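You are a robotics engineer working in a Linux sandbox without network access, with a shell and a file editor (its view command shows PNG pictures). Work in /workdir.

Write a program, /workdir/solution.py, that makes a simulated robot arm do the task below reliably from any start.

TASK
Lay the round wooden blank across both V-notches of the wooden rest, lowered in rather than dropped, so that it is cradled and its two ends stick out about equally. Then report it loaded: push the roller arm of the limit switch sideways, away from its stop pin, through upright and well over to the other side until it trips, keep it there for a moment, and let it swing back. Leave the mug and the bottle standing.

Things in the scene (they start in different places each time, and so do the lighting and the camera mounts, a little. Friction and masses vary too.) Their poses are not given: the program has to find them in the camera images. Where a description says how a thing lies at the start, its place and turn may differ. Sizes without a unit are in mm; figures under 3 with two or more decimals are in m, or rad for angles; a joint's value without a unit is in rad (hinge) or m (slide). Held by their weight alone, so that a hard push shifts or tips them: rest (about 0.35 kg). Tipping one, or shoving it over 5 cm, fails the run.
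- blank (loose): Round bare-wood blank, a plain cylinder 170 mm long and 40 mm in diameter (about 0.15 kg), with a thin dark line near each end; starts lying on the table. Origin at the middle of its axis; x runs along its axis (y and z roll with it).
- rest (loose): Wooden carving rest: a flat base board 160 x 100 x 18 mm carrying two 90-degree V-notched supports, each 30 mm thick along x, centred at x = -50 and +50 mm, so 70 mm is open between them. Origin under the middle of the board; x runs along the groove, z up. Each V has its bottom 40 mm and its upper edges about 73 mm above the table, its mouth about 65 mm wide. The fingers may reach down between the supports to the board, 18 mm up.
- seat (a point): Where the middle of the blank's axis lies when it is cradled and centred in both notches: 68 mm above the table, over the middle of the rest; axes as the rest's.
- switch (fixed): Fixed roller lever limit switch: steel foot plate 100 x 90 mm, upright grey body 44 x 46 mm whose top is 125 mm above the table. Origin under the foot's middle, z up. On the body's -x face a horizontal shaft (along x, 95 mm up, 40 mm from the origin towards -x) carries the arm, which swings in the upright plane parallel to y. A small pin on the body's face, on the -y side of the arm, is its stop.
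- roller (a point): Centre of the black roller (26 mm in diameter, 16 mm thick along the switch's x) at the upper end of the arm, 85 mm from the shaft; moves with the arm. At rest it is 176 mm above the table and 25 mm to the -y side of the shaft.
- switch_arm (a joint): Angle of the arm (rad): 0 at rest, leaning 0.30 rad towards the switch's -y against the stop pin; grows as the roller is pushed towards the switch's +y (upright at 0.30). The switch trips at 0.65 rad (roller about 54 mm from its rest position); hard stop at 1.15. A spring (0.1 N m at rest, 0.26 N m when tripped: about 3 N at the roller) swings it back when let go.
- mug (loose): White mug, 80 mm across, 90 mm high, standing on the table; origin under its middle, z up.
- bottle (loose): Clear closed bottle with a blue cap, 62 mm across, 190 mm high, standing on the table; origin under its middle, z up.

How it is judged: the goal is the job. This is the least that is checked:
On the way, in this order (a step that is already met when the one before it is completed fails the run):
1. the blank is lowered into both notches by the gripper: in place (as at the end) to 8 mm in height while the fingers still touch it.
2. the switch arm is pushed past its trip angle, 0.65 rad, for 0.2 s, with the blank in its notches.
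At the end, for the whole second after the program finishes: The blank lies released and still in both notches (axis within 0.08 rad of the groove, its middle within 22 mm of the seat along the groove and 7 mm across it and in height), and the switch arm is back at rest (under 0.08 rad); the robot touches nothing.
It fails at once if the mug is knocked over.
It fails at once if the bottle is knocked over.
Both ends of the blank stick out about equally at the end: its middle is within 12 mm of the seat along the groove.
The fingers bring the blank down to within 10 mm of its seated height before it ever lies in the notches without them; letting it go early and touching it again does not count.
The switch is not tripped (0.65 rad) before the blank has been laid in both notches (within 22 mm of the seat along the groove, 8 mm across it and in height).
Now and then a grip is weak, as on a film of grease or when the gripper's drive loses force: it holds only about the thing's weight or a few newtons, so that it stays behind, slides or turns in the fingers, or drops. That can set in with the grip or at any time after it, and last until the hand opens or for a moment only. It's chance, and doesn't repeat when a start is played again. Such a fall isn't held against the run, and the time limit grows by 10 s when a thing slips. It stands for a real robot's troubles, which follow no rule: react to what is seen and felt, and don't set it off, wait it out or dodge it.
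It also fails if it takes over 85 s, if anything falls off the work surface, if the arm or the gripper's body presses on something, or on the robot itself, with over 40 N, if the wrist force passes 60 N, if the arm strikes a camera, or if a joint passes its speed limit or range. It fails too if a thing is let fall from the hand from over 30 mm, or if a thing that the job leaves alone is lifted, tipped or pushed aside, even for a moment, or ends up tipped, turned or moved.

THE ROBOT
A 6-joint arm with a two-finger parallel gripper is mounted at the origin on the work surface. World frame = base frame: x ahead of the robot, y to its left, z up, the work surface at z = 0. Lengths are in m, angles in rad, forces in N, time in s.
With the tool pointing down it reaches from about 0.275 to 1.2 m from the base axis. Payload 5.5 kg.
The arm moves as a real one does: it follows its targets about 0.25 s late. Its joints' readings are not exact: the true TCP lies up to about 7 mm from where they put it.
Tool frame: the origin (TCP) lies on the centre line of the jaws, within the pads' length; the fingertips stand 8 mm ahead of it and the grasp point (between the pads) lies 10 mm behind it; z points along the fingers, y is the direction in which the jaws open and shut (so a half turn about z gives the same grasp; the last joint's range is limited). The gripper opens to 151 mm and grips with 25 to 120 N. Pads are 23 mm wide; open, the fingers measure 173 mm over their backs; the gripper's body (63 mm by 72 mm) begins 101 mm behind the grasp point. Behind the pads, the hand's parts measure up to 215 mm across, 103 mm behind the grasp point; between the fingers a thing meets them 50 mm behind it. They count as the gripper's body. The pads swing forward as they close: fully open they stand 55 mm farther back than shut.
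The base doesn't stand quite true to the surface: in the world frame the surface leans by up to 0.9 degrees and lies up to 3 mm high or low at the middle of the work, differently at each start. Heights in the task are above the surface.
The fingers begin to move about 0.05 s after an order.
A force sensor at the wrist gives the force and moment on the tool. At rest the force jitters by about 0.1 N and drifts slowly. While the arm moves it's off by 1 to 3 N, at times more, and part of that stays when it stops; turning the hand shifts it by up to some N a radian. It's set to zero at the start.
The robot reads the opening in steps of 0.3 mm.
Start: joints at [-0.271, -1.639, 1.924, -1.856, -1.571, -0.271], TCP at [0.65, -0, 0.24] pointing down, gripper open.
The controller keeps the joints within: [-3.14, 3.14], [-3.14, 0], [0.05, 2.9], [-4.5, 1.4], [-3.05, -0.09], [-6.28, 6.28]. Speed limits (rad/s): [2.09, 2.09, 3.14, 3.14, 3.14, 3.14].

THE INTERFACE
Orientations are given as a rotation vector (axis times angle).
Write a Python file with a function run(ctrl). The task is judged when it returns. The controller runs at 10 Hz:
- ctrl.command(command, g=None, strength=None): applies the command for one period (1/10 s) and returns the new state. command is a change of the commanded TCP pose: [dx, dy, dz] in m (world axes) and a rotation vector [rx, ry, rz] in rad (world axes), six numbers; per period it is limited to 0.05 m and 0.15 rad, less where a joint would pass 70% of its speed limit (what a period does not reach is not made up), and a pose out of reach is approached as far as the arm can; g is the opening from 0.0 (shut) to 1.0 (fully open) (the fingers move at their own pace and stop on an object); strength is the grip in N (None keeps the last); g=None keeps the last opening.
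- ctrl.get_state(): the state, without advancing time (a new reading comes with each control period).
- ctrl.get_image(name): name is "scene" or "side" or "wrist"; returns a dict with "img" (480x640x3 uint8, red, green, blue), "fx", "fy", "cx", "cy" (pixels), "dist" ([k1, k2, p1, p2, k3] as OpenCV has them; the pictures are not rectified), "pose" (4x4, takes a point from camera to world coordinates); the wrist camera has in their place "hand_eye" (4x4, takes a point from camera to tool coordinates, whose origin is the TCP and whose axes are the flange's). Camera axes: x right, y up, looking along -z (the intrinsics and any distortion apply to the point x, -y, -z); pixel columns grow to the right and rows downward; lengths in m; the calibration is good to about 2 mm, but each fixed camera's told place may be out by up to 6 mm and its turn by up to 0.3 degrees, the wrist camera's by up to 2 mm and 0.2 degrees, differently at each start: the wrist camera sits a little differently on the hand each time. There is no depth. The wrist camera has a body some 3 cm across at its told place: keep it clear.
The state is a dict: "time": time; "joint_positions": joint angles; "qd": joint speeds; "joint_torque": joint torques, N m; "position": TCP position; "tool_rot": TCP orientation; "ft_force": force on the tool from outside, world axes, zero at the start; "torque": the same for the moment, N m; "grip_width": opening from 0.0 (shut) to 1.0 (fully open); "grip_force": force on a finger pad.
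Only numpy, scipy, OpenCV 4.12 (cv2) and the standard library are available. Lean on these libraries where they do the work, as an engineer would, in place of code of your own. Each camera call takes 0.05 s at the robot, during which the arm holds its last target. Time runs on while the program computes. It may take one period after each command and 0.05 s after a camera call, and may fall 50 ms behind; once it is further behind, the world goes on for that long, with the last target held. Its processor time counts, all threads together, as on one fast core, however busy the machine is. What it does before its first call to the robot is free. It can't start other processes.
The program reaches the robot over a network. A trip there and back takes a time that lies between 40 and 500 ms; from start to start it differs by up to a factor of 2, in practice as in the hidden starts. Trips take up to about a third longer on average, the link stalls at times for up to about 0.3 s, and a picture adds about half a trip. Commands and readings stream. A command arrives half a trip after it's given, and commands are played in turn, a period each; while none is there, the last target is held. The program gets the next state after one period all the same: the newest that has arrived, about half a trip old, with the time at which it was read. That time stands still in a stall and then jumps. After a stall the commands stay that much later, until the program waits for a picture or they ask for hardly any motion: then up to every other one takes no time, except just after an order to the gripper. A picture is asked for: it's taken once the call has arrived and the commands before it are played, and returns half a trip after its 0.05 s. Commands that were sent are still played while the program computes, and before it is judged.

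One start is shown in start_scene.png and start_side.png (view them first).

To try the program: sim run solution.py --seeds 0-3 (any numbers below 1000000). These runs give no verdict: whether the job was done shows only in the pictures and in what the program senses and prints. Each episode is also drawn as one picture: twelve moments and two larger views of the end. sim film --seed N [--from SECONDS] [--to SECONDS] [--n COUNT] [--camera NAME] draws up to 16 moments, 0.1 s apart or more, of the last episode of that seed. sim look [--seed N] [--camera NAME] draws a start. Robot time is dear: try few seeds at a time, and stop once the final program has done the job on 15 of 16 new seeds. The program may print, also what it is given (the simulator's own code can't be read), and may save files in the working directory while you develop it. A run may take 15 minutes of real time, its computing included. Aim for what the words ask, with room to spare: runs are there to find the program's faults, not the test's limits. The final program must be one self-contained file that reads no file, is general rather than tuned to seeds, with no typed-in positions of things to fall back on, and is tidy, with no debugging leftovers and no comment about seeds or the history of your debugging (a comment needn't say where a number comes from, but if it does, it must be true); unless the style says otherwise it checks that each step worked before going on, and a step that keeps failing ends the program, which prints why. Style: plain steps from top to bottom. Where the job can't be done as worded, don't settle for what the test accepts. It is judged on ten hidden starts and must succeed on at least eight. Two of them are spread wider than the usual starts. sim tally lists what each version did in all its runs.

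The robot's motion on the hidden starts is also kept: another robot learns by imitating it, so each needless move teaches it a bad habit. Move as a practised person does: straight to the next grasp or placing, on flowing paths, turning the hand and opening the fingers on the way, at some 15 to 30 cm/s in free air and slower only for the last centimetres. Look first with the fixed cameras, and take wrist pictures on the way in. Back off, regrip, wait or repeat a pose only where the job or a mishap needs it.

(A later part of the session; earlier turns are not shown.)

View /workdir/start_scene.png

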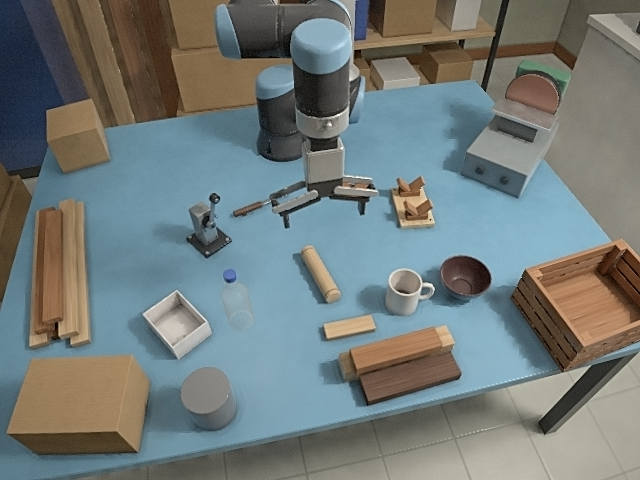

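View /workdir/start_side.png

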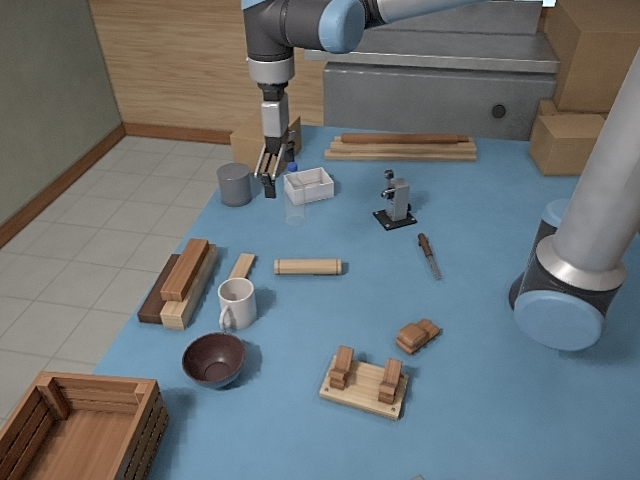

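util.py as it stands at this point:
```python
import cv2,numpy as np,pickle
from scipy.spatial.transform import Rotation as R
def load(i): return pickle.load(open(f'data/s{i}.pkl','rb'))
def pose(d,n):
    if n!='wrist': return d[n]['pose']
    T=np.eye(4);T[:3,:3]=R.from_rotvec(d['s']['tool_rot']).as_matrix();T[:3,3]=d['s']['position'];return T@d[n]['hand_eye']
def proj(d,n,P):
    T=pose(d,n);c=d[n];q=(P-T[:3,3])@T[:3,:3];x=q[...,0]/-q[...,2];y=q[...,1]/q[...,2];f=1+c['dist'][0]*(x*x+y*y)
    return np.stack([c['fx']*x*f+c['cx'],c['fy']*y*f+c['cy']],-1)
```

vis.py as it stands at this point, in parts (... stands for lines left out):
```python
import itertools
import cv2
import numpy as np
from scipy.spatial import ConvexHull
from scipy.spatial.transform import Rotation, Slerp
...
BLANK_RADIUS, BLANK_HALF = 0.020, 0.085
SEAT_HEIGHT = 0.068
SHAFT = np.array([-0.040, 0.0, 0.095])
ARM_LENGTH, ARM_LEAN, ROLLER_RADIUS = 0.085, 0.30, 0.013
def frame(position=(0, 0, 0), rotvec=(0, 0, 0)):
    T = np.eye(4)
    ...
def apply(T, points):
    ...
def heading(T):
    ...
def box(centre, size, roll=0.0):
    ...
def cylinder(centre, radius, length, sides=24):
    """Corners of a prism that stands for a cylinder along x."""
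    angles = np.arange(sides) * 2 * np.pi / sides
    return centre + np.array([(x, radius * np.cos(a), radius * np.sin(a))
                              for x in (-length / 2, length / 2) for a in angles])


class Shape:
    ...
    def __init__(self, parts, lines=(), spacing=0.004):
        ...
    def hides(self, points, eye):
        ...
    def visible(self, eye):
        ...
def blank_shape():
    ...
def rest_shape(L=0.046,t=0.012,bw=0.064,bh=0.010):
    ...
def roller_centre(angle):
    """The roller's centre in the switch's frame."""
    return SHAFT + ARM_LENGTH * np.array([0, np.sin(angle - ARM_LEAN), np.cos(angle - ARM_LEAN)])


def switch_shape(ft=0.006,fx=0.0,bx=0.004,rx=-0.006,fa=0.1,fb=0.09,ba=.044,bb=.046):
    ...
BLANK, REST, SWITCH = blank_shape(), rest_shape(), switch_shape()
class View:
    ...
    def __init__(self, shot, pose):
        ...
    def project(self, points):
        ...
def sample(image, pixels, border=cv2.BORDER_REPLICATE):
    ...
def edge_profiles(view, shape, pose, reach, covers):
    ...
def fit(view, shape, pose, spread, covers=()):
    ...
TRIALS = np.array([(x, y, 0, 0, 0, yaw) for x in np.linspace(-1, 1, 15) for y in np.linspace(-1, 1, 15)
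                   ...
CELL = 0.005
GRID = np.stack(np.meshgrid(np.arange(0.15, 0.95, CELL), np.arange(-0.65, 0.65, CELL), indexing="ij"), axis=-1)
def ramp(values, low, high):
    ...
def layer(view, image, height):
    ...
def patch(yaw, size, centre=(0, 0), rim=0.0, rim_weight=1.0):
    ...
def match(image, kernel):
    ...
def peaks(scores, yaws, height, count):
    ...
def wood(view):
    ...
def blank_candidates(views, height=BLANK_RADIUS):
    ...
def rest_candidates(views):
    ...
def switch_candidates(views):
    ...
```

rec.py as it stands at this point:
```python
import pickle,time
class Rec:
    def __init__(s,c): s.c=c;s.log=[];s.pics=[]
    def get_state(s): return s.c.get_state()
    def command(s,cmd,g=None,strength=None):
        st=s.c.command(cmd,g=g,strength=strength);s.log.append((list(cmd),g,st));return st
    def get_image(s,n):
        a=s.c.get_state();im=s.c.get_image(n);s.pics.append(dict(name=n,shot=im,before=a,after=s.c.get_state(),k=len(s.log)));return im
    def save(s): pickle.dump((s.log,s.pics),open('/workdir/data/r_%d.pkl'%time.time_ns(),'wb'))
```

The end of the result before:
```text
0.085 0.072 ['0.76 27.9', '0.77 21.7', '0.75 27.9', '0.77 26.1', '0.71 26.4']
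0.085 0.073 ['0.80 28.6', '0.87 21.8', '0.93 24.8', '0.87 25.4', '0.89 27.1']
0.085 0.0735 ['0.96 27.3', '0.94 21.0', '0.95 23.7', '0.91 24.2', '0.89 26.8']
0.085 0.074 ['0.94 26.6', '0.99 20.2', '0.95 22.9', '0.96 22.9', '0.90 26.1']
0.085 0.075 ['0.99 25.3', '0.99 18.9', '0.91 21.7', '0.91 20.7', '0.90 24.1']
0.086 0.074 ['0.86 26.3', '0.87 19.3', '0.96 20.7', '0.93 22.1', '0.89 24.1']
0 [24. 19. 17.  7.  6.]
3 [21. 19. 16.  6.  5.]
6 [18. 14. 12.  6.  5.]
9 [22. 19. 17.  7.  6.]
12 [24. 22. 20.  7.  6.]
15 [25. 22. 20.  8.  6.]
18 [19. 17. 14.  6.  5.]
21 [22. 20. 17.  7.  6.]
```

```bash
cd /workdir; cat > solution.py <<'E'
"""Lay the blank in the V-notches of the rest, then trip the limit switch.

The fixed cameras find the things; a wrist picture on the way in to each of them gives its exact
place relative to the hand. Lengths are in m, angles in rad, forces in N.
"""
import itertools

import cv2
import numpy as np
from scipy.ndimage import gaussian_filter1d
from scipy.spatial import ConvexHull
from scipy.spatial.transform import Rotation

cv2.setNumThreads(1)

BLANK_RADIUS, BLANK_HALF, BLANK_RING = 0.020, 0.085, 0.0745
SEAT_HEIGHT = 0.068
PIVOT = np.array([-0.046, 0.0, 0.095])  # on the switch's shaft, in the roller's middle plane
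ARM_LENGTH, ARM_LEAN = 0.085, 0.30
TRIP_ANGLE, PUSH_ANGLE = 0.65, 0.90
ROLLER_GAP = 0.028       # from the TCP to the roller's centre when the shut fingers touch it
MUG_HEIGHT = 0.090       # the tallest thing in the work area but for the switch and the bottle
TALL_HEIGHT = 0.190      # the switch and the bottle
FULL_OPENING, OPENING, GRIP = 0.151, 0.060, 40.0
GRASP_DEPTH = 0.005      # the blank's axis is held this far behind the TCP
PERIOD, SPEED, ACCELERATION = 0.1, 0.27, 0.7
TRIES = 4


class Failure(Exception):
    """The job cannot go on."""


class Mishap(Exception):
    """A step went wrong and may be tried again."""


# ---------------------------------------------------------------- geometry

def frame(position=(0, 0, 0), rotvec=(0, 0, 0)):
    pose = np.eye(4)
    pose[:3, :3] = Rotation.from_rotvec(rotvec).as_matrix()
    pose[:3, 3] = position
    return pose


def placed(position, yaw, pitch=0.0):
    return frame(position, (0, 0, yaw)) @ frame(rotvec=(0, pitch, 0))


def apply(pose, points):
    return np.asarray(points) @ pose[:3, :3].T + pose[:3, 3]


def into(pose, points):
    """World points in the frame of the pose."""
    return (np.asarray(points) - pose[:3, 3]) @ pose[:3, :3]


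def yaw_of(pose):
    return np.arctan2(pose[1, 0], pose[0, 0])


def pitch_of(pose):
    return -np.arcsin(np.clip(pose[2, 0], -1, 1))


def nearest(angle, reference, period):
    """The angle, give or take whole periods, that lies nearest to the reference."""
    return angle + period * np.round((reference - angle) / period)


def facing(pose, yaw):
    """The pose of a two-ended thing, turned end for end if that brings it nearer to this yaw."""
    return pose if np.cos(yaw_of(pose) - yaw) > 0 else pose @ frame(rotvec=(0, 0, np.pi))


def roller_centre(angle):
    """The roller's centre in the switch's frame."""
    return PIVOT + ARM_LENGTH * np.array([0, np.sin(angle - ARM_LEAN), np.cos(angle - ARM_LEAN)])


# ---------------------------------------------------------------- models

def box(centre, size, roll=0.0):
    corners = np.array(list(itertools.product((-.5, .5), repeat=3))) * size
    return apply(frame(centre, (roll, 0, 0)), corners)


def cylinder(centre, radius, length, sides=32):
    """Corners of a prism that stands for a cylinder along x."""
    angles = np.arange(sides) * 2 * np.pi / sides
    return np.array([(x, radius * np.cos(a), radius * np.sin(a))
                     for x in (-length / 2, length / 2) for a in angles]) + centre


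class Solid:
    """A union of convex parts, each given by its corners."""

    def __init__(self, parts):
        self.hulls = [ConvexHull(corners) for corners in parts]
        self.planes = [np.unique(hull.equations.round(7), axis=0) for hull in self.hulls]

    def hides(self, points, eye):
        """Which of the points it hides from the eye, all in its own frame."""
        hidden = np.zeros(len(points), bool)
        for planes in self.planes:
            height = points @ planes[:, :3].T + planes[:, 3] + 0.0002
            rate = (eye - points) @ planes[:, :3].T
            crossing = -height / np.where(rate == 0, 1e-12, rate)
            enter = np.where(rate < 0, crossing, 0).max(axis=1, initial=0)
            leave = np.where(rate >= 0, crossing, 1).min(axis=1, initial=1)
            hidden |= enter < leave
        return hidden


class Shape(Solid):
    """A solid with points along its edges and along dark lines drawn on it."""

    def __init__(self, parts, lines=(), spacing=0.004):
        super().__init__(parts)
        rows = [np.r_[point, along, normal, normal, 1] for point, along, normal in lines]
        for hull in self.hulls:
            for (i, k), j in np.ndenumerate(hull.neighbors):
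                n1, n2 = hull.equations[[i, j], :3]
                if i < j and n1 @ n2 < 0.9999:
                    a, b = hull.points[np.delete(hull.simplices[i], k)]
                    length = np.linalg.norm(b - a)
                    count = max(1, round(length / spacing))
                    rows += [np.r_[a + (b - a) * (m + .5) / count, (b - a) / length, n1, n2, 0]
                             for m in range(count)]
        rows = np.array(rows)
        self.points, self.along, self.n1, self.n2 = np.split(rows[:, :12], 4, axis=1)
        self.is_line = rows[:, 12] > 0
        self.sharp = np.sum(self.n1 * self.n2, axis=1) < 0.8

    def visible(self, eye):
        """Indices of the edge points that show from the eye."""
        rays = eye - self.points
        rays /= np.linalg.norm(rays, axis=1, keepdims=True)
        f1, f2 = np.sum(rays * self.n1, axis=1), np.sum(rays * self.n2, axis=1)
        outline, crease = f1 * f2 < 0, self.sharp & (f1 > 0.1) & (f2 > 0.1)
        index = np.flatnonzero(np.where(self.is_line, f1 > 0.4, outline | crease))
        return index[~self.hides(self.points[index], eye)]


def hand_solid(opening):
    """The parts of the gripper that stand in the wrist camera's view, in the tool frame."""
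    half = min(opening / 2, 0.076)
    back = 0.080 - np.sqrt(0.080 ** 2 - half ** 2)
    links = ((half + 0.005, -0.038 - back), (half + 0.042, -0.038 - back), (0.006, -0.125), (0.042, -0.125))
    parts = [box((0, 0, -0.152), (0.034, 0.080, 0.050))]
    for side in (-1, 1):
        parts.append(box((0, side * (half + 0.008), -0.012 - back), (0.025, 0.015, 0.042)))
        parts.append(np.array([(x, side * y, z) for x in (-0.015, 0.015) for y, z in links]))
    return Solid(parts)


BLANK = Shape([cylinder((0, 0, 0), BLANK_RADIUS, 2 * BLANK_HALF)],
              [((x, BLANK_RADIUS * np.cos(a), BLANK_RADIUS * np.sin(a)),
                (0, -np.sin(a), np.cos(a)), (0, np.cos(a), np.sin(a)))
               for x in (-BLANK_RING, BLANK_RING) for a in np.arange(48) * np.pi / 24])
REST = Shape([box((0, 0, 0.009), (0.160, 0.100, 0.018))]
             + [box((x, 0, 0.023), (0.030, 0.064, 0.010)) for x in (-0.05, 0.05)]
             + [box((x, side * 0.0205, 0.052), (0.030, 0.046, 0.012), side * np.pi / 4)
                for x in (-0.05, 0.05) for side in (-1, 1)])
ROLLER = Shape([cylinder((0, 0, 0), 0.013, 0.016, 24)])
SWITCH = Shape([box((0, 0, 0.003), (0.100, 0.090, 0.006)),
                box((0.004, 0, 0.0655), (0.044, 0.046, 0.119)),
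                cylinder(roller_centre(0), 0.013, 0.016, 24)])


# ---------------------------------------------------------------- fitting a model to a picture

def ramp(values, zero, one):
    return np.clip((values - zero) / (one - zero), 0, 1).astype(np.float32)


def sample(image, pixels, border=cv2.BORDER_REPLICATE):
    return cv2.remap(image, pixels.astype(np.float32), None, cv2.INTER_LINEAR, borderMode=border)


class View:
    """One picture, its camera's pose and the (solid, pose) pairs known to stand in its way."""

    def __init__(self, shot, pose, covers=()):
        self.pose, self.covers = pose, list(covers)
        self.focal = np.array([shot["fx"], shot["fy"]])
        self.centre = np.array([shot["cx"], shot["cy"]])
        self.dist = shot["dist"]
        red, green, blue = cv2.split(cv2.GaussianBlur(shot["img"].astype(np.float32), (0, 0), 0.7))
        self.grey = (red + green + blue) / 3
        self.warmth = (red - blue) / (red + blue + 20)
        self.wood = ramp(self.warmth, 0.04, 0.14)
        self.deep_blue = ramp((blue - green) / (blue + green + 20), 0.08, 0.14)
        self.features = cv2.merge([np.log(self.grey + 20), 2.5 * self.warmth])

    def project(self, points):
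        local = into(self.pose, points)
        depth = np.maximum(-local[..., 2], 1e-3)
        x, y = np.clip(local[..., 0] / depth, -1, 1), np.clip(-local[..., 1] / depth, -1, 1)
        k1, k2, p1, p2, k3 = self.dist
        r2 = x * x + y * y
        radial = 1 + r2 * (k1 + r2 * (k2 + r2 * k3))
        bent = np.stack([x * radial + 2 * p1 * x * y + p2 * (r2 + 2 * x * x),
                         y * radial + 2 * p2 * x * y + p1 * (r2 + 2 * y * y)], axis=-1)
        return bent * self.focal + self.centre


def edge_profiles(view, shape, pose, reach, covers):
    """For each edge point in sight: the picture's edge strength across it, every half pixel out to
    `reach`, and the pixels it moves that way per unit of each of the pose's six small motions."""
    eye = view.pose[:3, 3]
    index = shape.visible(into(pose, eye))
    world = apply(pose, shape.points[index])
    keep = np.all(np.abs(view.project(world) - (320, 240)) < (316, 236), axis=1)
    for solid, solid_pose in [*view.covers, *covers]:
        keep &= ~solid.hides(into(solid_pose, world), into(solid_pose, eye))
    index = index[keep]
    if len(index) < 12:
        return None, None
    points, step = shape.points[index], 1e-4
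    pixels = view.project(apply(pose, points))
    along = view.project(apply(pose, points + step * shape.along[index])) - pixels
    along /= np.linalg.norm(along, axis=1, keepdims=True) + 1e-12
    across = along[:, ::-1] * (1, -1)
    moved = ([points + step * axis for axis in np.eye(3)]
             + [points + step * np.cross(axis, points) for axis in np.eye(3)])
    jacobian = np.sum((view.project(apply(pose, moved)) - pixels) * across, axis=2).T / step

    offsets = np.arange(-2 * reach - 4, 2 * reach + 5) / 2
    line = pixels[:, None] + offsets[:, None] * across[:, None]
    ahead, behind = (sample(view.features, line + sign * along[:, None]) for sign in (1, -1))
    mean = (ahead + behind) / 2
    edge = (np.linalg.norm(mean[:, 6:-2] - mean[:, 2:-6], axis=2)
            - 0.7 * np.linalg.norm((ahead - behind)[:, 4:-4], axis=2))
    valley = 2 * (np.minimum(mean[:, :-8, 0], mean[:, 8:, 0]) - mean[:, 4:-4, 0])
    return np.where(shape.is_line[index, None], valley, edge).clip(0), jacobian


TRIALS = np.array([(x, y, 0, 0, 0, yaw) for x in np.linspace(-1, 1, 15)
                   for y in np.linspace(-1, 1, 15) for yaw in np.linspace(-1, 1, 7)])


def fit(view, shape, pose, spread, covers=()):
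    """Fits the shape's edges to the picture within about `spread` (x, y, z, roll, pitch, yaw in its
    own frame) of `pose`. Returns the fitted pose and the share of its edge points that were found."""
    spread = np.array(spread, float)
    scale = view.focal[0] / np.linalg.norm(pose[:3, 3] - view.pose[:3, 3])
    reach = int(scale * (np.linalg.norm(spread[:3]) + 0.08 * spread[3:].max())) + 3

    # Let the edge points vote on a grid of shifts and turns.
    strength, jacobian = edge_profiles(view, shape, pose, reach, covers)
    if strength is None:
        return pose, 0.0
    votes = cv2.dilate(strength / (strength + 0.2), np.ones((1, 3)))
    votes = cv2.blur(votes, (2 * (reach // 8) + 1, 1))
    columns = np.rint(2 * (TRIALS @ (jacobian * spread).T + reach)).astype(int).clip(0, 4 * reach)
    total = TRIALS[votes[np.arange(len(votes)), columns].sum(axis=1).argmax()]
    pose = pose @ frame(*np.split(total * spread, 2))

    # Draw each point to its nearest edge, by robust least squares in units of the spread.
    for reach in (max(3, reach // 4), 3, 3, 2, 2):
        strength, jacobian = edge_profiles(view, shape, pose, reach, covers)
        if strength is None:
            return pose, 0.0
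        offsets = np.arange(-2 * reach, 2 * reach + 1) / 2
        peak = (strength * np.exp(-.5 * (offsets / reach) ** 2))[:, 1:-1].argmax(axis=1) + 1
        left, top, right = (strength[np.arange(len(peak)), peak + k] for k in (-1, 0, 1))
        shift = offsets[peak] + ((right - left) / np.maximum(2 * top - left - right, 1e-6) / 4).clip(-.5, .5)
        jacobian, change = jacobian * spread, np.zeros(6)
        for _ in range(4):
            weight = top / (top + 0.2) / (1 + ((shift - jacobian @ change) / (0.35 * reach)) ** 2)
            change = np.linalg.solve(jacobian.T @ (jacobian * weight[:, None]) + 4 * np.eye(6),
                                     jacobian.T @ (weight * shift) - 4 * total)
        total = total + change
        pose = pose @ frame(*np.split(change * spread, 2))
    return pose, np.mean((top > 0.07) & (np.abs(shift - jacobian @ change) < 1.0))


def best_fit(view, shape, guesses, spread, enough, covers=()):
    """The best of the fits from several guesses, stopping at the first that is good enough."""
    fits = []
    for guess in guesses:
        fits.append(fit(view, shape, guess, spread, covers))
        if fits[-1][1] >= enough:
            break
    return max(fits, key=lambda result: result[1])


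# ---------------------------------------------------------------- searching the table

CELL = 0.005
GRID = np.stack(np.meshgrid(np.arange(0.15, 1.0, CELL), np.arange(-0.65, 0.65, CELL), indexing="ij"), axis=-1)


def layer(views, images, height):
    """The mean of the views' images as seen on the level plane at this height."""
    points = np.dstack([GRID, np.full(GRID.shape[:2], height)])
    return np.mean([sample(image, view.project(points), cv2.BORDER_CONSTANT)
                    for view, image in zip(views, images)], axis=0)


def match(seen, yaw, size, centre=(0, 0), rim=0.0):
    """At each cell, the mean over a turned rectangle less `rim` times the mean around it."""
    n = int((np.hypot(*size) / 2 + np.hypot(*centre)) / CELL) + 7
    u, v = np.mgrid[-n:n + 1, -n:n + 1] * CELL
    x, y = np.cos(yaw) * u + np.sin(yaw) * v - centre[0], np.cos(yaw) * v - np.sin(yaw) * u - centre[1]
    outside = np.maximum(np.abs(x) - size[0] / 2, np.abs(y) - size[1] / 2) / CELL
    inner, outer = ramp(outside, .5, -.5), ramp(outside, 5.5, 4.5) - ramp(outside, 1.5, .5)
    kernel = inner / inner.sum() - np.float32(rim) * outer / outer.sum()
    return cv2.filter2D(seen, -1, kernel, borderType=cv2.BORDER_REPLICATE)


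def peaks(scores, yaws, height, count=4):
    """Poses at the best few places of the score maps, one map for each yaw."""
    scores = np.array(scores)
    best, poses = scores.max(axis=0), []
    for _ in range(count):
        i, j = np.unravel_index(best.argmax(), best.shape)
        poses.append(placed((*GRID[i, j], height), yaws[scores[:, i, j].argmax()]))
        cv2.circle(best, (int(j), int(i)), 8, -9, -1)
    return poses


def blank_guesses(views, images, height=BLANK_RADIUS):
    seen, yaws = layer(views, images, height), np.arange(24) * np.pi / 24
    return peaks([match(seen, yaw, (0.170, 0.040), rim=1.0) for yaw in yaws], yaws, height)


def rest_guesses(views):
    board, notches = (layer(views, [view.wood for view in views], height) for height in (0.012, 0.060))
    yaws = np.arange(18) * np.pi / 18
    return peaks([match(board, yaw, (0.160, 0.100), rim=1.5) + 0.5 * match(notches, yaw, (0.130, 0.070))
                  for yaw in yaws], yaws, 0.0)


def switch_guesses(views):
    """Looks for a dark foot, a grey top above it and a dark roller beside that."""
    dark, grey = [], []
    for view in views:
        around = cv2.medianBlur(view.grey[::4, ::4].astype(np.uint8), 25)
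        darker = np.log((cv2.resize(around, view.grey.shape[::-1]) + 20.0) / (view.grey + 20))
        dark.append(ramp(darker, 0.2, 0.55) * (1 - view.wood))
        grey.append(ramp(view.warmth, -0.13, -0.07) * (1 - view.wood))
    dark, grey = np.array(dark), np.array(grey)
    foot = layer(views, np.maximum(dark, 0.6 * grey), 0.006)
    top = match(layer(views, grey * (1 - dark), 0.125), 0, (0.040, 0.040), rim=0.7)
    roller = match(layer(views, dark, roller_centre(0)[2]), 0, (0.020, 0.020), rim=1.0)
    yaws = np.arange(36) * np.pi / 18
    feet = 2 * [match(foot, yaw, (0.100, 0.090), rim=1.0) for yaw in yaws[:18]]
    return peaks([score + 0.6 * top + 0.8 * match(roller, yaw, (0.008, 0.008), roller_centre(0)[:2])
                  for score, yaw in zip(feet, yaws)], yaws, 0.0)


def locate(name, views, shape, guesses, least):
    """The pose on the table whose edges agree best with the fixed cameras' pictures."""
    found = []
    for guess in guesses:
        poses, shares = zip(*(fit(view, shape, guess, (.015, .015, 0, 0, 0, .15)) for view in views))
        weights = np.array(shares) ** 4 + 1e-9
        yaws = [nearest(yaw_of(pose), yaw_of(guess), 2 * np.pi) for pose in poses]
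        position = np.average([pose[:3, 3] for pose in poses], axis=0, weights=weights)
        found.append((np.average(shares, weights=weights), placed(position, np.average(yaws, weights=weights))))
        if found[-1][0] > least + 0.2:
            break
    share, pose = max(found, key=lambda result: result[0])
    if share < least:
        raise Mishap(f"the {name} is not to be seen")
    return pose


def locate_bottle(views):
    """Where the bottle stands, going by its blue cap."""
    score = match(layer(views, [view.deep_blue for view in views], 0.182), 0, (0.025, 0.025), rim=1.0)
    if score.max() < 0.25:
        raise Mishap("the bottle is not to be seen")
    return GRID[np.unravel_index(score.argmax(), score.shape)]


# ---------------------------------------------------------------- moving

class Arm:
    """The robot. A target is x, y, z, yaw and pitch; with the last two zero the tool points down."""

    LEVER = np.array([1, 1, 1, 0.22, 0.22])  # turns count as travel at this radius

    def __init__(self, ctrl):
        self.ctrl = ctrl
        self.state = ctrl.get_state()
        self.target = np.r_[self.state["position"], yaw_of(self.tool()), 0.0]
        self.commanded = Rotation.from_rotvec(self.state["tool_rot"])
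        self.opening = FULL_OPENING

    def tool(self):
        return frame(self.state["position"], self.state["tool_rot"])

    def width(self):
        return self.state["grip_width"] * FULL_OPENING

    def lag(self):
        return self.state["position"] - self.target[:3]

    def step(self, target=None):
        """One control period, towards a new target or holding the last."""
        target = self.target if target is None else target
        rotation = Rotation.from_euler("ZYX", (target[3], target[4], np.pi))
        turn = (rotation * self.commanded.inv()).as_rotvec()
        self.state = self.ctrl.command(np.r_[target[:3] - self.target[:3], turn],
                                       g=self.opening / FULL_OPENING, strength=GRIP)
        self.target, self.commanded = np.array(target), rotation

    def wait(self, done, seconds):
        """Holds the target until done() or the time is up, and tells which."""
        for _ in range(round(seconds / PERIOD)):
            if done():
                break
            self.step()
        return done()

    def settle(self, within):
        self.wait(lambda: np.linalg.norm(self.lag()) < within, 1.5)

    def move(self, waypoints, speed=SPEED, blend=0.02, end_speed=0.0, watch=None):
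        """One flowing move past the waypoints, corners rounded by about `blend`, slowing over the
        last centimetres. Stops early, and returns True, once watch() is true."""
        corners = np.array([self.target, *waypoints]) * self.LEVER
        reached = np.r_[0, np.cumsum(np.linalg.norm(np.diff(corners, axis=0), axis=1) + 1e-9)]
        marks = np.linspace(0, reached[-1], 150)
        path = np.column_stack([np.interp(marks, reached, column) for column in corners.T])
        padded = np.pad(path, ((149, 149), (0, 0)), "reflect", reflect_type="odd")
        path = gaussian_filter1d(padded, min(blend / marks[1], 30), axis=0)[149:-149]

        steps = np.linalg.norm(np.diff(path, axis=0), axis=1) + 1e-12
        travel = np.r_[0, np.cumsum(steps)]
        bend = np.linalg.norm(np.diff(np.diff(path, axis=0) / steps[:, None], axis=0), axis=1) / steps[1:]
        limit = np.minimum(speed, np.r_[0, np.sqrt(ACCELERATION / (bend + 1e-6)), end_speed])
        limit = np.minimum(limit, 0.025 + 6 * (travel[-1] - travel))
        speeds = np.sqrt((limit ** 2 + 2 * ACCELERATION * np.abs(travel - travel[:, None])).min(axis=1))
        times = np.r_[0, np.cumsum(2 * steps / (speeds[1:] + speeds[:-1]))]
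        for time in np.linspace(0, times[-1], int(np.ceil(times[-1] / PERIOD)) + 1)[1:]:
            self.step(np.array([np.interp(time, times, column) for column in path.T]) / self.LEVER)
            if watch and watch():
                return True
        return False

    def fixed_views(self):
        shots = [self.ctrl.get_image(name) for name in ("scene", "side")]
        self.state = self.ctrl.get_state()
        return [View(shot, shot["pose"]) for shot in shots]

    def wrist_view(self):
        """A wrist picture and the tool's pose at its taking, which lies between two readings."""
        self.settle(0.010)
        before = np.linalg.norm(self.lag())
        shot = self.ctrl.get_image("wrist")
        self.state = self.ctrl.get_state()
        tool, after = self.tool(), np.linalg.norm(self.lag())
        if before > after > 0:
            tool[:3, 3] = self.target[:3] + self.lag() * np.sqrt(before / after)
        return View(shot, tool @ shot["hand_eye"], [(hand_solid(self.width()), tool)]), tool


def route(start, goal, tall, hang, reach):
    """Waypoints from start to goal: up, straight across while the hand turns, and down. What the
    hand carries hangs `hang` below the TCP and reaches `reach` to the side. It clears the low
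    things everywhere and rises over those of the tall things (x, y, radius) that are in its way."""
    low, high = MUG_HEIGHT + hang + 0.035, TALL_HEIGHT + hang + 0.025
    line = start + np.linspace(0, 1, 21)[:, None] * (goal - start)
    line[:, 2] = low
    for x, y, radius in tall:
        line[np.hypot(line[:, 0] - x, line[:, 1] - y) < radius + reach + 0.025, 2] = high
    line[0, 2], line[-1, 2] = max(line[0, 2], start[2]), max(line[-1, 2], goal[2])
    for i, j in itertools.combinations(range(len(line)), 2):
        line[i:j + 1, 2] = np.maximum(line[i:j + 1, 2], np.linspace(line[i, 2], line[j, 2], j - i + 1))
    return [*line, goal]


def shortest_turn(yaw, before, after):
    """The yaw, or its half turn, that asks least turning of a hand on its way from before to after."""
    return nearest(yaw, (before + after) / 2, np.pi)


# ---------------------------------------------------------------- the steps of the job

class Scene:
    """Where the things are, from the fixed cameras at first and from the wrist camera later."""

    def __init__(self, arm):
        self.first_views = views = arm.fixed_views()
        self.rest = locate("rest", views, REST, rest_guesses(views), 0.42)
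        self.switch = locate("switch", views, SWITCH, switch_guesses(views), 0.38)
        self.blank = locate("blank", views, BLANK, blank_guesses(views, [view.wood for view in views]), 0.62)
        self.tall = [(*locate_bottle(views), 0.031), (*apply(self.switch, (-0.015, -0.005, 0))[:2], 0.050)]
        self.switch_yaw = nearest(yaw_of(self.switch) + np.pi, arm.target[3], 2 * np.pi)

    def seat(self):
        return self.rest @ frame((0, 0, SEAT_HEIGHT))


def holding(arm):
    return 0.030 < arm.width() < 0.046


def pick_up(arm, scene):
    """Goes to the blank, looks at it on the way down and grips it by its middle."""
    rest_yaw = shortest_turn(yaw_of(scene.rest), arm.target[3], scene.switch_yaw)
    yaw = shortest_turn(yaw_of(scene.blank), arm.target[3], rest_yaw)
    arm.opening = OPENING
    arm.move(route(arm.target, np.r_[scene.blank[:3, 3] + (0, 0, 0.08), yaw, 0], scene.tall, 0.010, 0.070))

    view, _ = arm.wrist_view()
    blank, share = fit(view, BLANK, facing(scene.blank, yaw), (.02, .02, .01, 0, .02, .1))
    print("blank", share, blank[:3, 3], scene.blank[:3, 3], pitch_of(blank))  #DEV
    if share < 0.6:
        raise Mishap("the blank is not under the hand")
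    scene.blank = blank
    grasp = np.r_[blank[:3, 3] - (0, 0, GRASP_DEPTH), nearest(yaw_of(blank), yaw, np.pi), 0]
    free = arm.state["ft_force"][2]
    if arm.move([grasp + (0, 0, 0.045, 0, 0), grasp], speed=0.18, blend=0.01,
                watch=lambda: arm.state["ft_force"][2] - free > 10):
        raise Mishap("the fingers met something on the way down")
    arm.settle(0.006)
    arm.opening = 0.0
    arm.wait(lambda: arm.state["grip_force"] > GRIP / 2 or arm.width() < 0.030, 1.0)
    if not holding(arm):
        raise Mishap("the fingers did not close on the blank")


def lay_down(arm, scene):
    """Carries the blank to the rest, lowers it until it is felt to bear and lets go."""
    yaw = shortest_turn(yaw_of(scene.rest), arm.target[3], scene.switch_yaw)
    above = np.r_[scene.seat()[:3, 3] + (0, 0, 0.05), yaw, 0]
    if arm.move(route(arm.target, above, scene.tall, BLANK_RADIUS, BLANK_HALF), watch=lambda: not holding(arm)):
        raise Mishap("the blank slipped from the fingers")

    view, tool = arm.wrist_view()
    blank, share = fit(view, BLANK, placed(apply(tool, (0, 0, -GRASP_DEPTH)), yaw), (.015, .002, .008, 0, .1, .01))
    print("held", share, into(tool, blank[:3, 3]), pitch_of(blank))  #DEV
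    if not holding(arm) or share < 0.5:
        raise Mishap("the blank slipped in the fingers")
    rest, share = fit(view, REST, facing(scene.rest, yaw), (.02, .02, .01, 0, 0, .06), [(BLANK, blank)])
    print("rest", share, rest[:3, 3], scene.rest[:3, 3])  #DEV
    if share < 0.4:
        raise Mishap("the rest is not under the hand")
    scene.rest = rest
    goal = scene.seat() @ np.linalg.inv(placed(blank[:3, 3], yaw_of(blank))) @ tool
    seated = np.r_[goal[:3, 3], nearest(yaw_of(goal), yaw, np.pi), 0]

    free, creep, up = arm.state["ft_force"][2], 0.010, np.array([0, 0, 1, 0, 0])

    def bears():
        return arm.state["ft_force"][2] - free > 3.5 or not holding(arm)

    if not arm.move([seated + 0.025 * up, seated + 0.003 * up], 0.15, 0.008, creep, bears):
        arm.move([seated - 0.004 * up], speed=creep, watch=bears)
    print("contact", arm.state["position"] - seated[:3], arm.target[2] - seated[2], arm.state["ft_force"][2] - free)  #DEV
    if not holding(arm):
        raise Mishap("the blank slipped from the fingers")
    arm.opening = OPENING
    arm.wait(lambda: arm.width() > 0.046, 1.0)


def check_cradled(arm, scene):
    """Looks between the open fingers to see that the blank lies centred in both notches."""
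    view, _ = arm.wrist_view()
    blank, share = fit(view, BLANK, scene.seat(), (.015, .004, .004, 0, .03, .03))
    rest, rest_share = fit(view, REST, scene.rest, (.006, .006, .003, 0, 0, .04), [(BLANK, blank)])
    if rest_share > 0.4:
        scene.rest = rest
    offset = into(scene.seat(), blank[:3, 3])
    print("cradled", share, rest_share, offset, pitch_of(blank), rest[:3, 3])  #DEV
    if share < 0.5 or np.any(np.abs(offset) > (0.007, 0.005, 0.007)):
        raise Mishap("the blank is not centred in the notches")


def arm_angle(view, switch):
    """The switch arm's angle as the picture shows it, or None if the roller is not made out."""
    guesses = [switch @ frame(roller_centre(angle)) for angle in np.arange(0, 1.15, 0.09)]
    roller, share = best_fit(view, ROLLER, guesses, (.003, .004, .002, 0, 0, 0), 0.75)
    _, y, z = into(switch, roller[:3, 3]) - PIVOT
    print("roller", share, np.arctan2(y, z) + ARM_LEAN)  #DEV
    return np.arctan2(y, z) + ARM_LEAN if share > 0.45 else None


def trip_switch(arm, scene):
    """Pushes the roller over with the shut fingers, holds it, eases it back and lifts the hand."""

    def beside(angle, gap=0.0, lift=0.0):
        point = roller_centre(angle) + (0, -ROLLER_GAP - gap, lift - 0.003)
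        return np.r_[apply(scene.switch, point), nearest(yaw_of(scene.switch), scene.switch_yaw, np.pi), 0]

    def shut_when_clear():
        if arm.state["position"][2] > scene.seat()[2, 3] + 0.045:
            arm.opening = 0.0

    arm.move(route(arm.target, beside(0, 0.010, 0.045), scene.tall, 0.010, 0.040), watch=shut_when_clear)
    view, _ = arm.wrist_view()
    switch, share = fit(view, SWITCH, scene.switch, (.02, .02, .01, 0, 0, .06))
    print("switch", share, switch[:3, 3], scene.switch[:3, 3])  #DEV
    if share < 0.35:
        raise Mishap("the switch is not under the hand")
    scene.switch = switch

    free = arm.state["ft_force"]

    def blocked():
        return np.linalg.norm(arm.state["ft_force"] - free) > 18

    arc = [beside(angle) for angle in np.linspace(0, PUSH_ANGLE, 8)]
    arm.move([beside(0, 0.012, 0.025), beside(0, 0.012), *arc], speed=0.10, blend=0.006, watch=blocked)
    view, _ = arm.wrist_view()
    angle = arm_angle(view, switch)
    push = (free - arm.state["ft_force"]) @ switch[:3, 1]
    print("push", push, arm.state["grip_force"])  #DEV
    arm.move([*arc[::-1], beside(0, 0.010), beside(0, 0.010, 0.045)], speed=0.15, blend=0.006)
    if not (push > 2 if angle is None else angle > TRIP_ANGLE + 0.05):
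        raise Mishap("the switch did not trip")


def check_swung_back(arm, scene):
    angle = arm_angle(arm.wrist_view()[0], scene.switch)
    if angle is None or angle > 0.08:
        raise Mishap("the switch's arm is not seen at rest")


def run(ctrl):
    arm = Arm(ctrl)
    try:
        scene = Scene(arm)
        pick_up(arm, scene)
        lay_down(arm, scene)
        check_cradled(arm, scene)
        trip_switch(arm, scene)
        check_swung_back(arm, scene)
        print("Done.")
    except Mishap as mishap:
        print("Stopped:", mishap)
        arm.wait(lambda: False, 1.5)  #DEV
        arm.fixed_views(); arm.wrist_view()  #DEV
E
cat > go.sh <<'E'
#!/bin/bash
# dev: run solution with a recorder, one seed each, in parallel
cd /workdir
one(){ s=$1; (cat solution.py; sed "s#r_%d.pkl'%time.time_ns()#run$s.pkl'#" rec.py; cat <<'P'
_run=run
def run(c):
    np.set_printoptions(precision=4,suppress=True);r=Rec(c)
    try: _run(r)
    finally: r.save()
P
) > data/dev_$s.py; sim run data/dev_$s.py --seeds $s > data/out$s.txt 2>&1; }
for s in "$@"; do one $s; done
for s in "$@"; do grep -v '^1 run\|printed:' data/out$s.txt | sed 's/peaks (.*): //'; done
E
chmod +x go.sh
cat > t6.py <<'E'
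from util import load,pose
from solution import *
import time,glob
class A:
    target=np.zeros(5)
    def __init__(s,d):s.d=d
    def fixed_views(s): return [View(s.d[n],s.d[n]['pose']) for n in ('scene','side')]
for i in range(24):
    t=time.process_time();S=Scene(A(load(i)));b=np.array(S.tall[0][:2])
    print(i,'%.2f'%(time.process_time()-t),*['%.2f %.2f %4.0f |'%(T[0,3],T[1,3],np.degrees(yaw_of(T))) for T in (S.blank,S.rest,S.switch)],b.round(2),'bottle in blank/rest/switch',*[(into(T,[*b,0])[:2]*1e3).round() for T in (S.blank,S.rest,S.switch)],'sw in blank',(into(S.blank,S.switch[:3,3])[:2]*1e3).round())
E
OMP_NUM_THREADS=1 python3 t6.py
```

```text
0 0.52 0.47 0.08   51 | 0.39 -0.25  174 | 0.39 0.42 -176 | [ 0.65 -0.15] bottle in blank/rest/switch [ -67. -277.] [-242. -128.] [-221.  587.] sw in blank [217. 281.]
1 0.46 0.46 -0.17  134 | 0.60 -0.06   16 | 0.52 0.18  122 | [ 0.66 -0.2 ] bottle in blank/rest/switch [-165. -117.] [  18. -152.] [-401.   95.] sw in blank [ 207. -293.]
2 0.44 0.51 0.25  138 | 0.58 -0.07  149 | 0.50 -0.37  139 | [ 0.71 -0.24] bottle in blank/rest/switch [-475.  238.] [-194.   91.] [ -77. -229.] sw in blank [-404.  469.]
3 0.45 0.60 -0.10   10 | 0.56 -0.38  156 | 0.50 0.23 -178 | [ 0.67 -0.22] bottle in blank/rest/switch [  47. -131.] [ -41. -190.] [-157.  458.] sw in blank [-44. 344.]
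4 0.49 0.49 0.22  127 | 0.45 0.06  158 | 0.41 -0.23  178 | [ 0.78 -0.18] bottle in blank/rest/switch [-500.   13.] [-394.  107.] [-362.  -52.] sw in blank [-316.  329.]
5 0.51 0.52 0.13  161 | 0.50 -0.23    0 | 0.53 0.40  132 | [ 0.65 -0.06] bottle in blank/rest/switch [-183.  146.] [156. 167.] [-421.  225.] sw in blank [  76. -255.]
6 0.50 0.44 -0.27  169 | 0.46 0.29  168 | 0.56 0.02 -140 | [ 0.78 -0.19] bottle in blank/rest/switch [-320. -142.] [-406.  410.] [-33. 297.] sw in blank [ -69. -303.]
7 0.49 0.54 -0.24  147 | 0.54 0.03   22 | 0.50 0.34  154 | [ 0.75 -0.2 ] bottle in blank/rest/switch [-150. -146.] [ 112. -296.] [-457.  374.] sw in blank [ 349. -463.]
8 0.49 0.44 0.33   37 | 0.50 -0.37  172 | 0.63 -0.07  152 | [ 0.73 -0.17] bottle in blank/rest/switch [ -73. -575.] [-197. -231.] [-130.   40.] sw in blank [ -93. -441.]
9 0.51 0.47 -0.35   12 | 0.45 0.01   29 | 0.40 0.26  130 | [ 0.69 -0.09] bottle in blank/rest/switch [268. 210.] [ 157. -205.] [-451.   12.] sw in blank [ 63. 611.]
10 0.49 0.47 -0.27  149 | 0.54 0.03   23 | 0.52 0.34  160 | [ 0.72 -0.12] bottle in blank/rest/switch [-135. -253.] [  99. -217.] [-350.  368.] sw in blank [ 277. -550.]
11 0.47 0.55 0.34  130 | 0.52 -0.25  154 | 0.50 0.08 -178 | [ 0.66 -0.06] bottle in blank/rest/switch [-377.  180.] [ -45. -229.] [-145.  144.] sw in blank [-175.  207.]
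12 0.49 0.59 -0.17  169 | 0.47 0.09  154 | 0.40 0.44 -175 | [ 0.81 -0.08] bottle in blank/rest/switch [-193. -125.] [-376.    5.] [-349.  561.] sw in blank [ 297. -568.]
13 0.53 0.43 -0.24  165 | 0.56 0.05  146 | 0.58 0.34 -143 | [ 0.69 -0.13] bottle in blank/rest/switch [-224. -165.] [-206.   83.] [194. 449.] sw in blank [   8. -596.]
14 0.51 0.51 0.04   44 | 0.47 -0.40   14 | 0.50 0.18  131 | [ 0.72 -0.06] bottle in blank/rest/switch [  80. -227.] [328. 265.] [-333.   -7.] sw in blank [ 92. 106.]
15 0.49 0.46 0.21  139 | 0.56 -0.14  169 | 0.63 0.09 -141 | [ 0.73 -0.05] bottle in blank/rest/switch [-374.   25.] [-155. -117.] [  9. 176.] sw in blank [-202.  -15.]
16 0.51 0.51 0.13   26 | 0.41 -0.22   30 | 0.44 0.41 -152 | [ 0.77 -0.06] bottle in blank/rest/switch [ 145. -285.] [386. -46.] [-73. 573.] sw in blank [ 51. 285.]
17 0.49 0.40 0.22  158 | 0.45 -0.46    7 | 0.46 -0.13 -169 | [ 0.74 -0.19] bottle in blank/rest/switch [-467.  257.] [320. 228.] [-260.  114.] sw in blank [-187.  304.]
18 0.48 0.53 0.37  133 | 0.45 -0.36    5 | 0.55 -0.02 -153 | [ 0.69 -0.09] bottle in blank/rest/switch [-444.  198.] [257. 245.] [-88. 120.] sw in blank [-305.  251.]
19 0.44 0.42 0.10  138 | 0.52 -0.28    3 | 0.53 0.32  173 | [ 0.67 -0.11] bottle in blank/rest/switch [-317.   -7.] [150. 161.] [-190.  410.] sw in blank [  72. -236.]
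20 0.44 0.38 0.28   11 | 0.52 -0.41   33 | 0.56 -0.14  154 | [ 0.69 -0.19] bottle in blank/rest/switch [ 217. -519.] [262.  96.] [-140.  -14.] sw in blank [  97. -446.]
21 0.45 0.57 -0.27  143 | 0.46 0.41  153 | 0.51 0.14 -162 | [ 0.63 -0.09] bottle in blank/rest/switch [  58. -170.] [-376.  380.] [-41. 265.] sw in blank [ 300. -286.]
22 0.47 0.56 -0.26   22 | 0.40 0.32   23 | 0.47 0.09  129 | [ 0.7  -0.14] bottle in blank/rest/switch [172.  59.] [  85. -544.] [-320.  -30.] sw in blank [ 54. 357.]
23 0.45 0.49 0.39  159 | 0.48 0.05  161 | 0.42 -0.28  164 | [ 0.76 -0.19] bottle in blank/rest/switch [-460.  449.] [-349.  139.] [-302. -174.] sw in blank [-175.  651.]
```

```bash
cd /workdir; ./go.sh 3 8 14 15 20 21
```

```text
seed 3: ran (19.97 s, 0.57 s of it while the program computed)
  {'wrist_N': 29.1, 'joint_speed': 0.23}
    blank 0.9864864864864865 [ 0.6009 -0.1037  0.0237] [ 0.6009 -0.104   0.02  ] -0.026459576661574023
    held 0.8842105263157894 [ 0.      0.0003 -0.0034] -0.02211114162056674
    rest 0.7284768211920529 [ 0.5533 -0.3832  0.0023] [ 0.5557 -0.3826  0.    ]
    contact [-0.0001 -0.0001 -0.0001] -0.00399999999999999 3.3431708954640458
    cradled 0.8508771929824561 0.5522388059701493 [-0.0003  0.0001 -0.    ] -0.020779460205307927 [ 0.5543 -0.3845  0.0023]
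    switch 0.4411764705882353 [0.4972 0.228  0.003 ] [0.4981 0.2273 0.    ]
    roller 0.8333333333333334 0.7983728573613496
    push 2.925819162464707 1.6870604921132326
    roller 0.5348837209302325 0.0046409345778475886
    Done.
seed 3 drawn, picture: /workdir/pics/film_26_3.png
seed 8: stopped at 11.62 s: the force at the wrist passed 60 N (11.62 s, 0.44 s of it while the program computed)
  {'wrist_N': 60.06, 'joint_speed': 0.27}
    blank 0.9731543624161074 [0.4417 0.3386 0.0244] [0.4429 0.3337 0.02  ] -0.006765833041856576
    held 0.925531914893617 [ 0.0005  0.0001 -0.0043] -0.00982712910771636
    rest 0.8013245033112583 [ 0.4983 -0.3664  0.0033] [ 0.5014 -0.3699  0.    ]
    contact [ 0.0006 -0.0008  0.002 ] -0.0031803349973523604 33.95715017461741
seed 8 drawn, picture: /workdir/pics/film_27_8.png
seed 14: ran (23.57 s, 0.53 s of it while the program computed)
  {'wrist_N': 51.44, 'joint_speed': 0.29}
    blank 0.9121621621621622 [0.5071 0.037  0.0222] [0.5051 0.0435 0.02  ] 0.00098389005235057
    held 0.8217821782178217 [ 0.0008  0.0007 -0.0062] -0.014912431688583557
    rest 0.7708333333333334 [ 0.4642 -0.407   0.0056] [ 0.4671 -0.4021  0.    ]
    contact [ 0.     -0.0001  0.0015] -0.0031803349973523742 19.303308389084286
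    cradled 0.7431192660550459 0.6479591836734694 [-0.0009  0.0005  0.001 ] 0.005619021565765096 [ 0.4657 -0.4093  0.0052]
    switch 0.4492753623188406 [0.4987 0.1801 0.0036] [0.4983 0.1836 0.    ]
    roller 0.8461538461538461 0.781457566683518
    push 3.223454359125435 1.6731777414679527
    roller 0.4418604651162791 0.0014278522018740802
    Stopped: the switch's arm is not seen at rest
seed 14 drawn, picture: /workdir/pics/film_28_14.png
seed 15: ran (18.38 s, 0.58 s of it while the program computed)
  {'wrist_N': 52.32, 'joint_speed': 0.26}
    blank 0.9797297297297297 [0.4693 0.213  0.0253] [0.4638 0.2145 0.02  ] -0.01106287271499955
    held 0.5871559633027523 [ 0.0021 -0.0015 -0.0078] -0.04719832398130316
    rest 0.8766233766233766 [ 0.5576 -0.1432  0.0009] [ 0.5558 -0.1363  0.    ]
    contact [-0.0001  0.0001  0.0049] -0.0005000000000000004 5.39301308855442
    cradled 0.831858407079646 0.7198067632850241 [-0.0024 -0.0001  0.001 ] -0.011967796658371827 [ 0.5609 -0.1447  0.0009]
    switch 0.526829268292683 [0.626  0.0883 0.0033] [0.6263 0.0928 0.    ]
    roller 0.9230769230769231 0.7612057507068855
    push 3.4505745086944977 2.268146350979805
    roller 0.627906976744186 0.017797577433911527
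    Done.
seed 15 drawn, picture: /workdir/pics/film_29_15.png
seed 20: ran (19.87 s, 0.53 s of it while the program computed)
  {'wrist_N': 40.84, 'joint_speed': 0.33}
    blank 0.9731543624161074 [0.3729 0.2797 0.0211] [0.3767 0.2778 0.02  ] -0.012439227567026926
    held 0.803921568627451 [ 0.0007  0.0005 -0.0045] -0.02070817454825512
    rest 0.7254901960784313 [ 0.5207 -0.4115  0.0075] [ 0.5227 -0.4138  0.    ]
    contact [-0.0001  0.0001  0.003 ] -0.0013934449991174491 13.924171354695156
    cradled 0.8141592920353983 0.5077720207253886 [-0.0004  0.0011  0.0011] -0.007381830396519216 [ 0.5225 -0.4135  0.0091]
    switch 0.3717277486910995 [ 0.5527 -0.1379  0.0051] [ 0.5578 -0.1409  0.    ]
    roller 0.9473684210526315 0.8289086762935594
    push 3.9242460266213564 2.345790658146143
    roller 0.5348837209302325 -0.0013901518712681749
    Done.
seed 20 drawn, picture: /workdir/pics/film_30_20.png
seed 21: ran (13.6 s, 0.49 s of it while the program computed)
  {'wrist_N': 9.73, 'joint_speed': 0.24}
    blank 0.9594594594594594 [ 0.5785 -0.2698  0.0283] [ 0.5722 -0.2653  0.02  ] -0.008241644048543084
    held 0.45689655172413796 [ 0.0038  0.0007 -0.0096] -0.1052314461687044
    Stopped: the blank slipped in the fingers
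seed 21 drawn, picture: /workdir/pics/film_31_21.png
```

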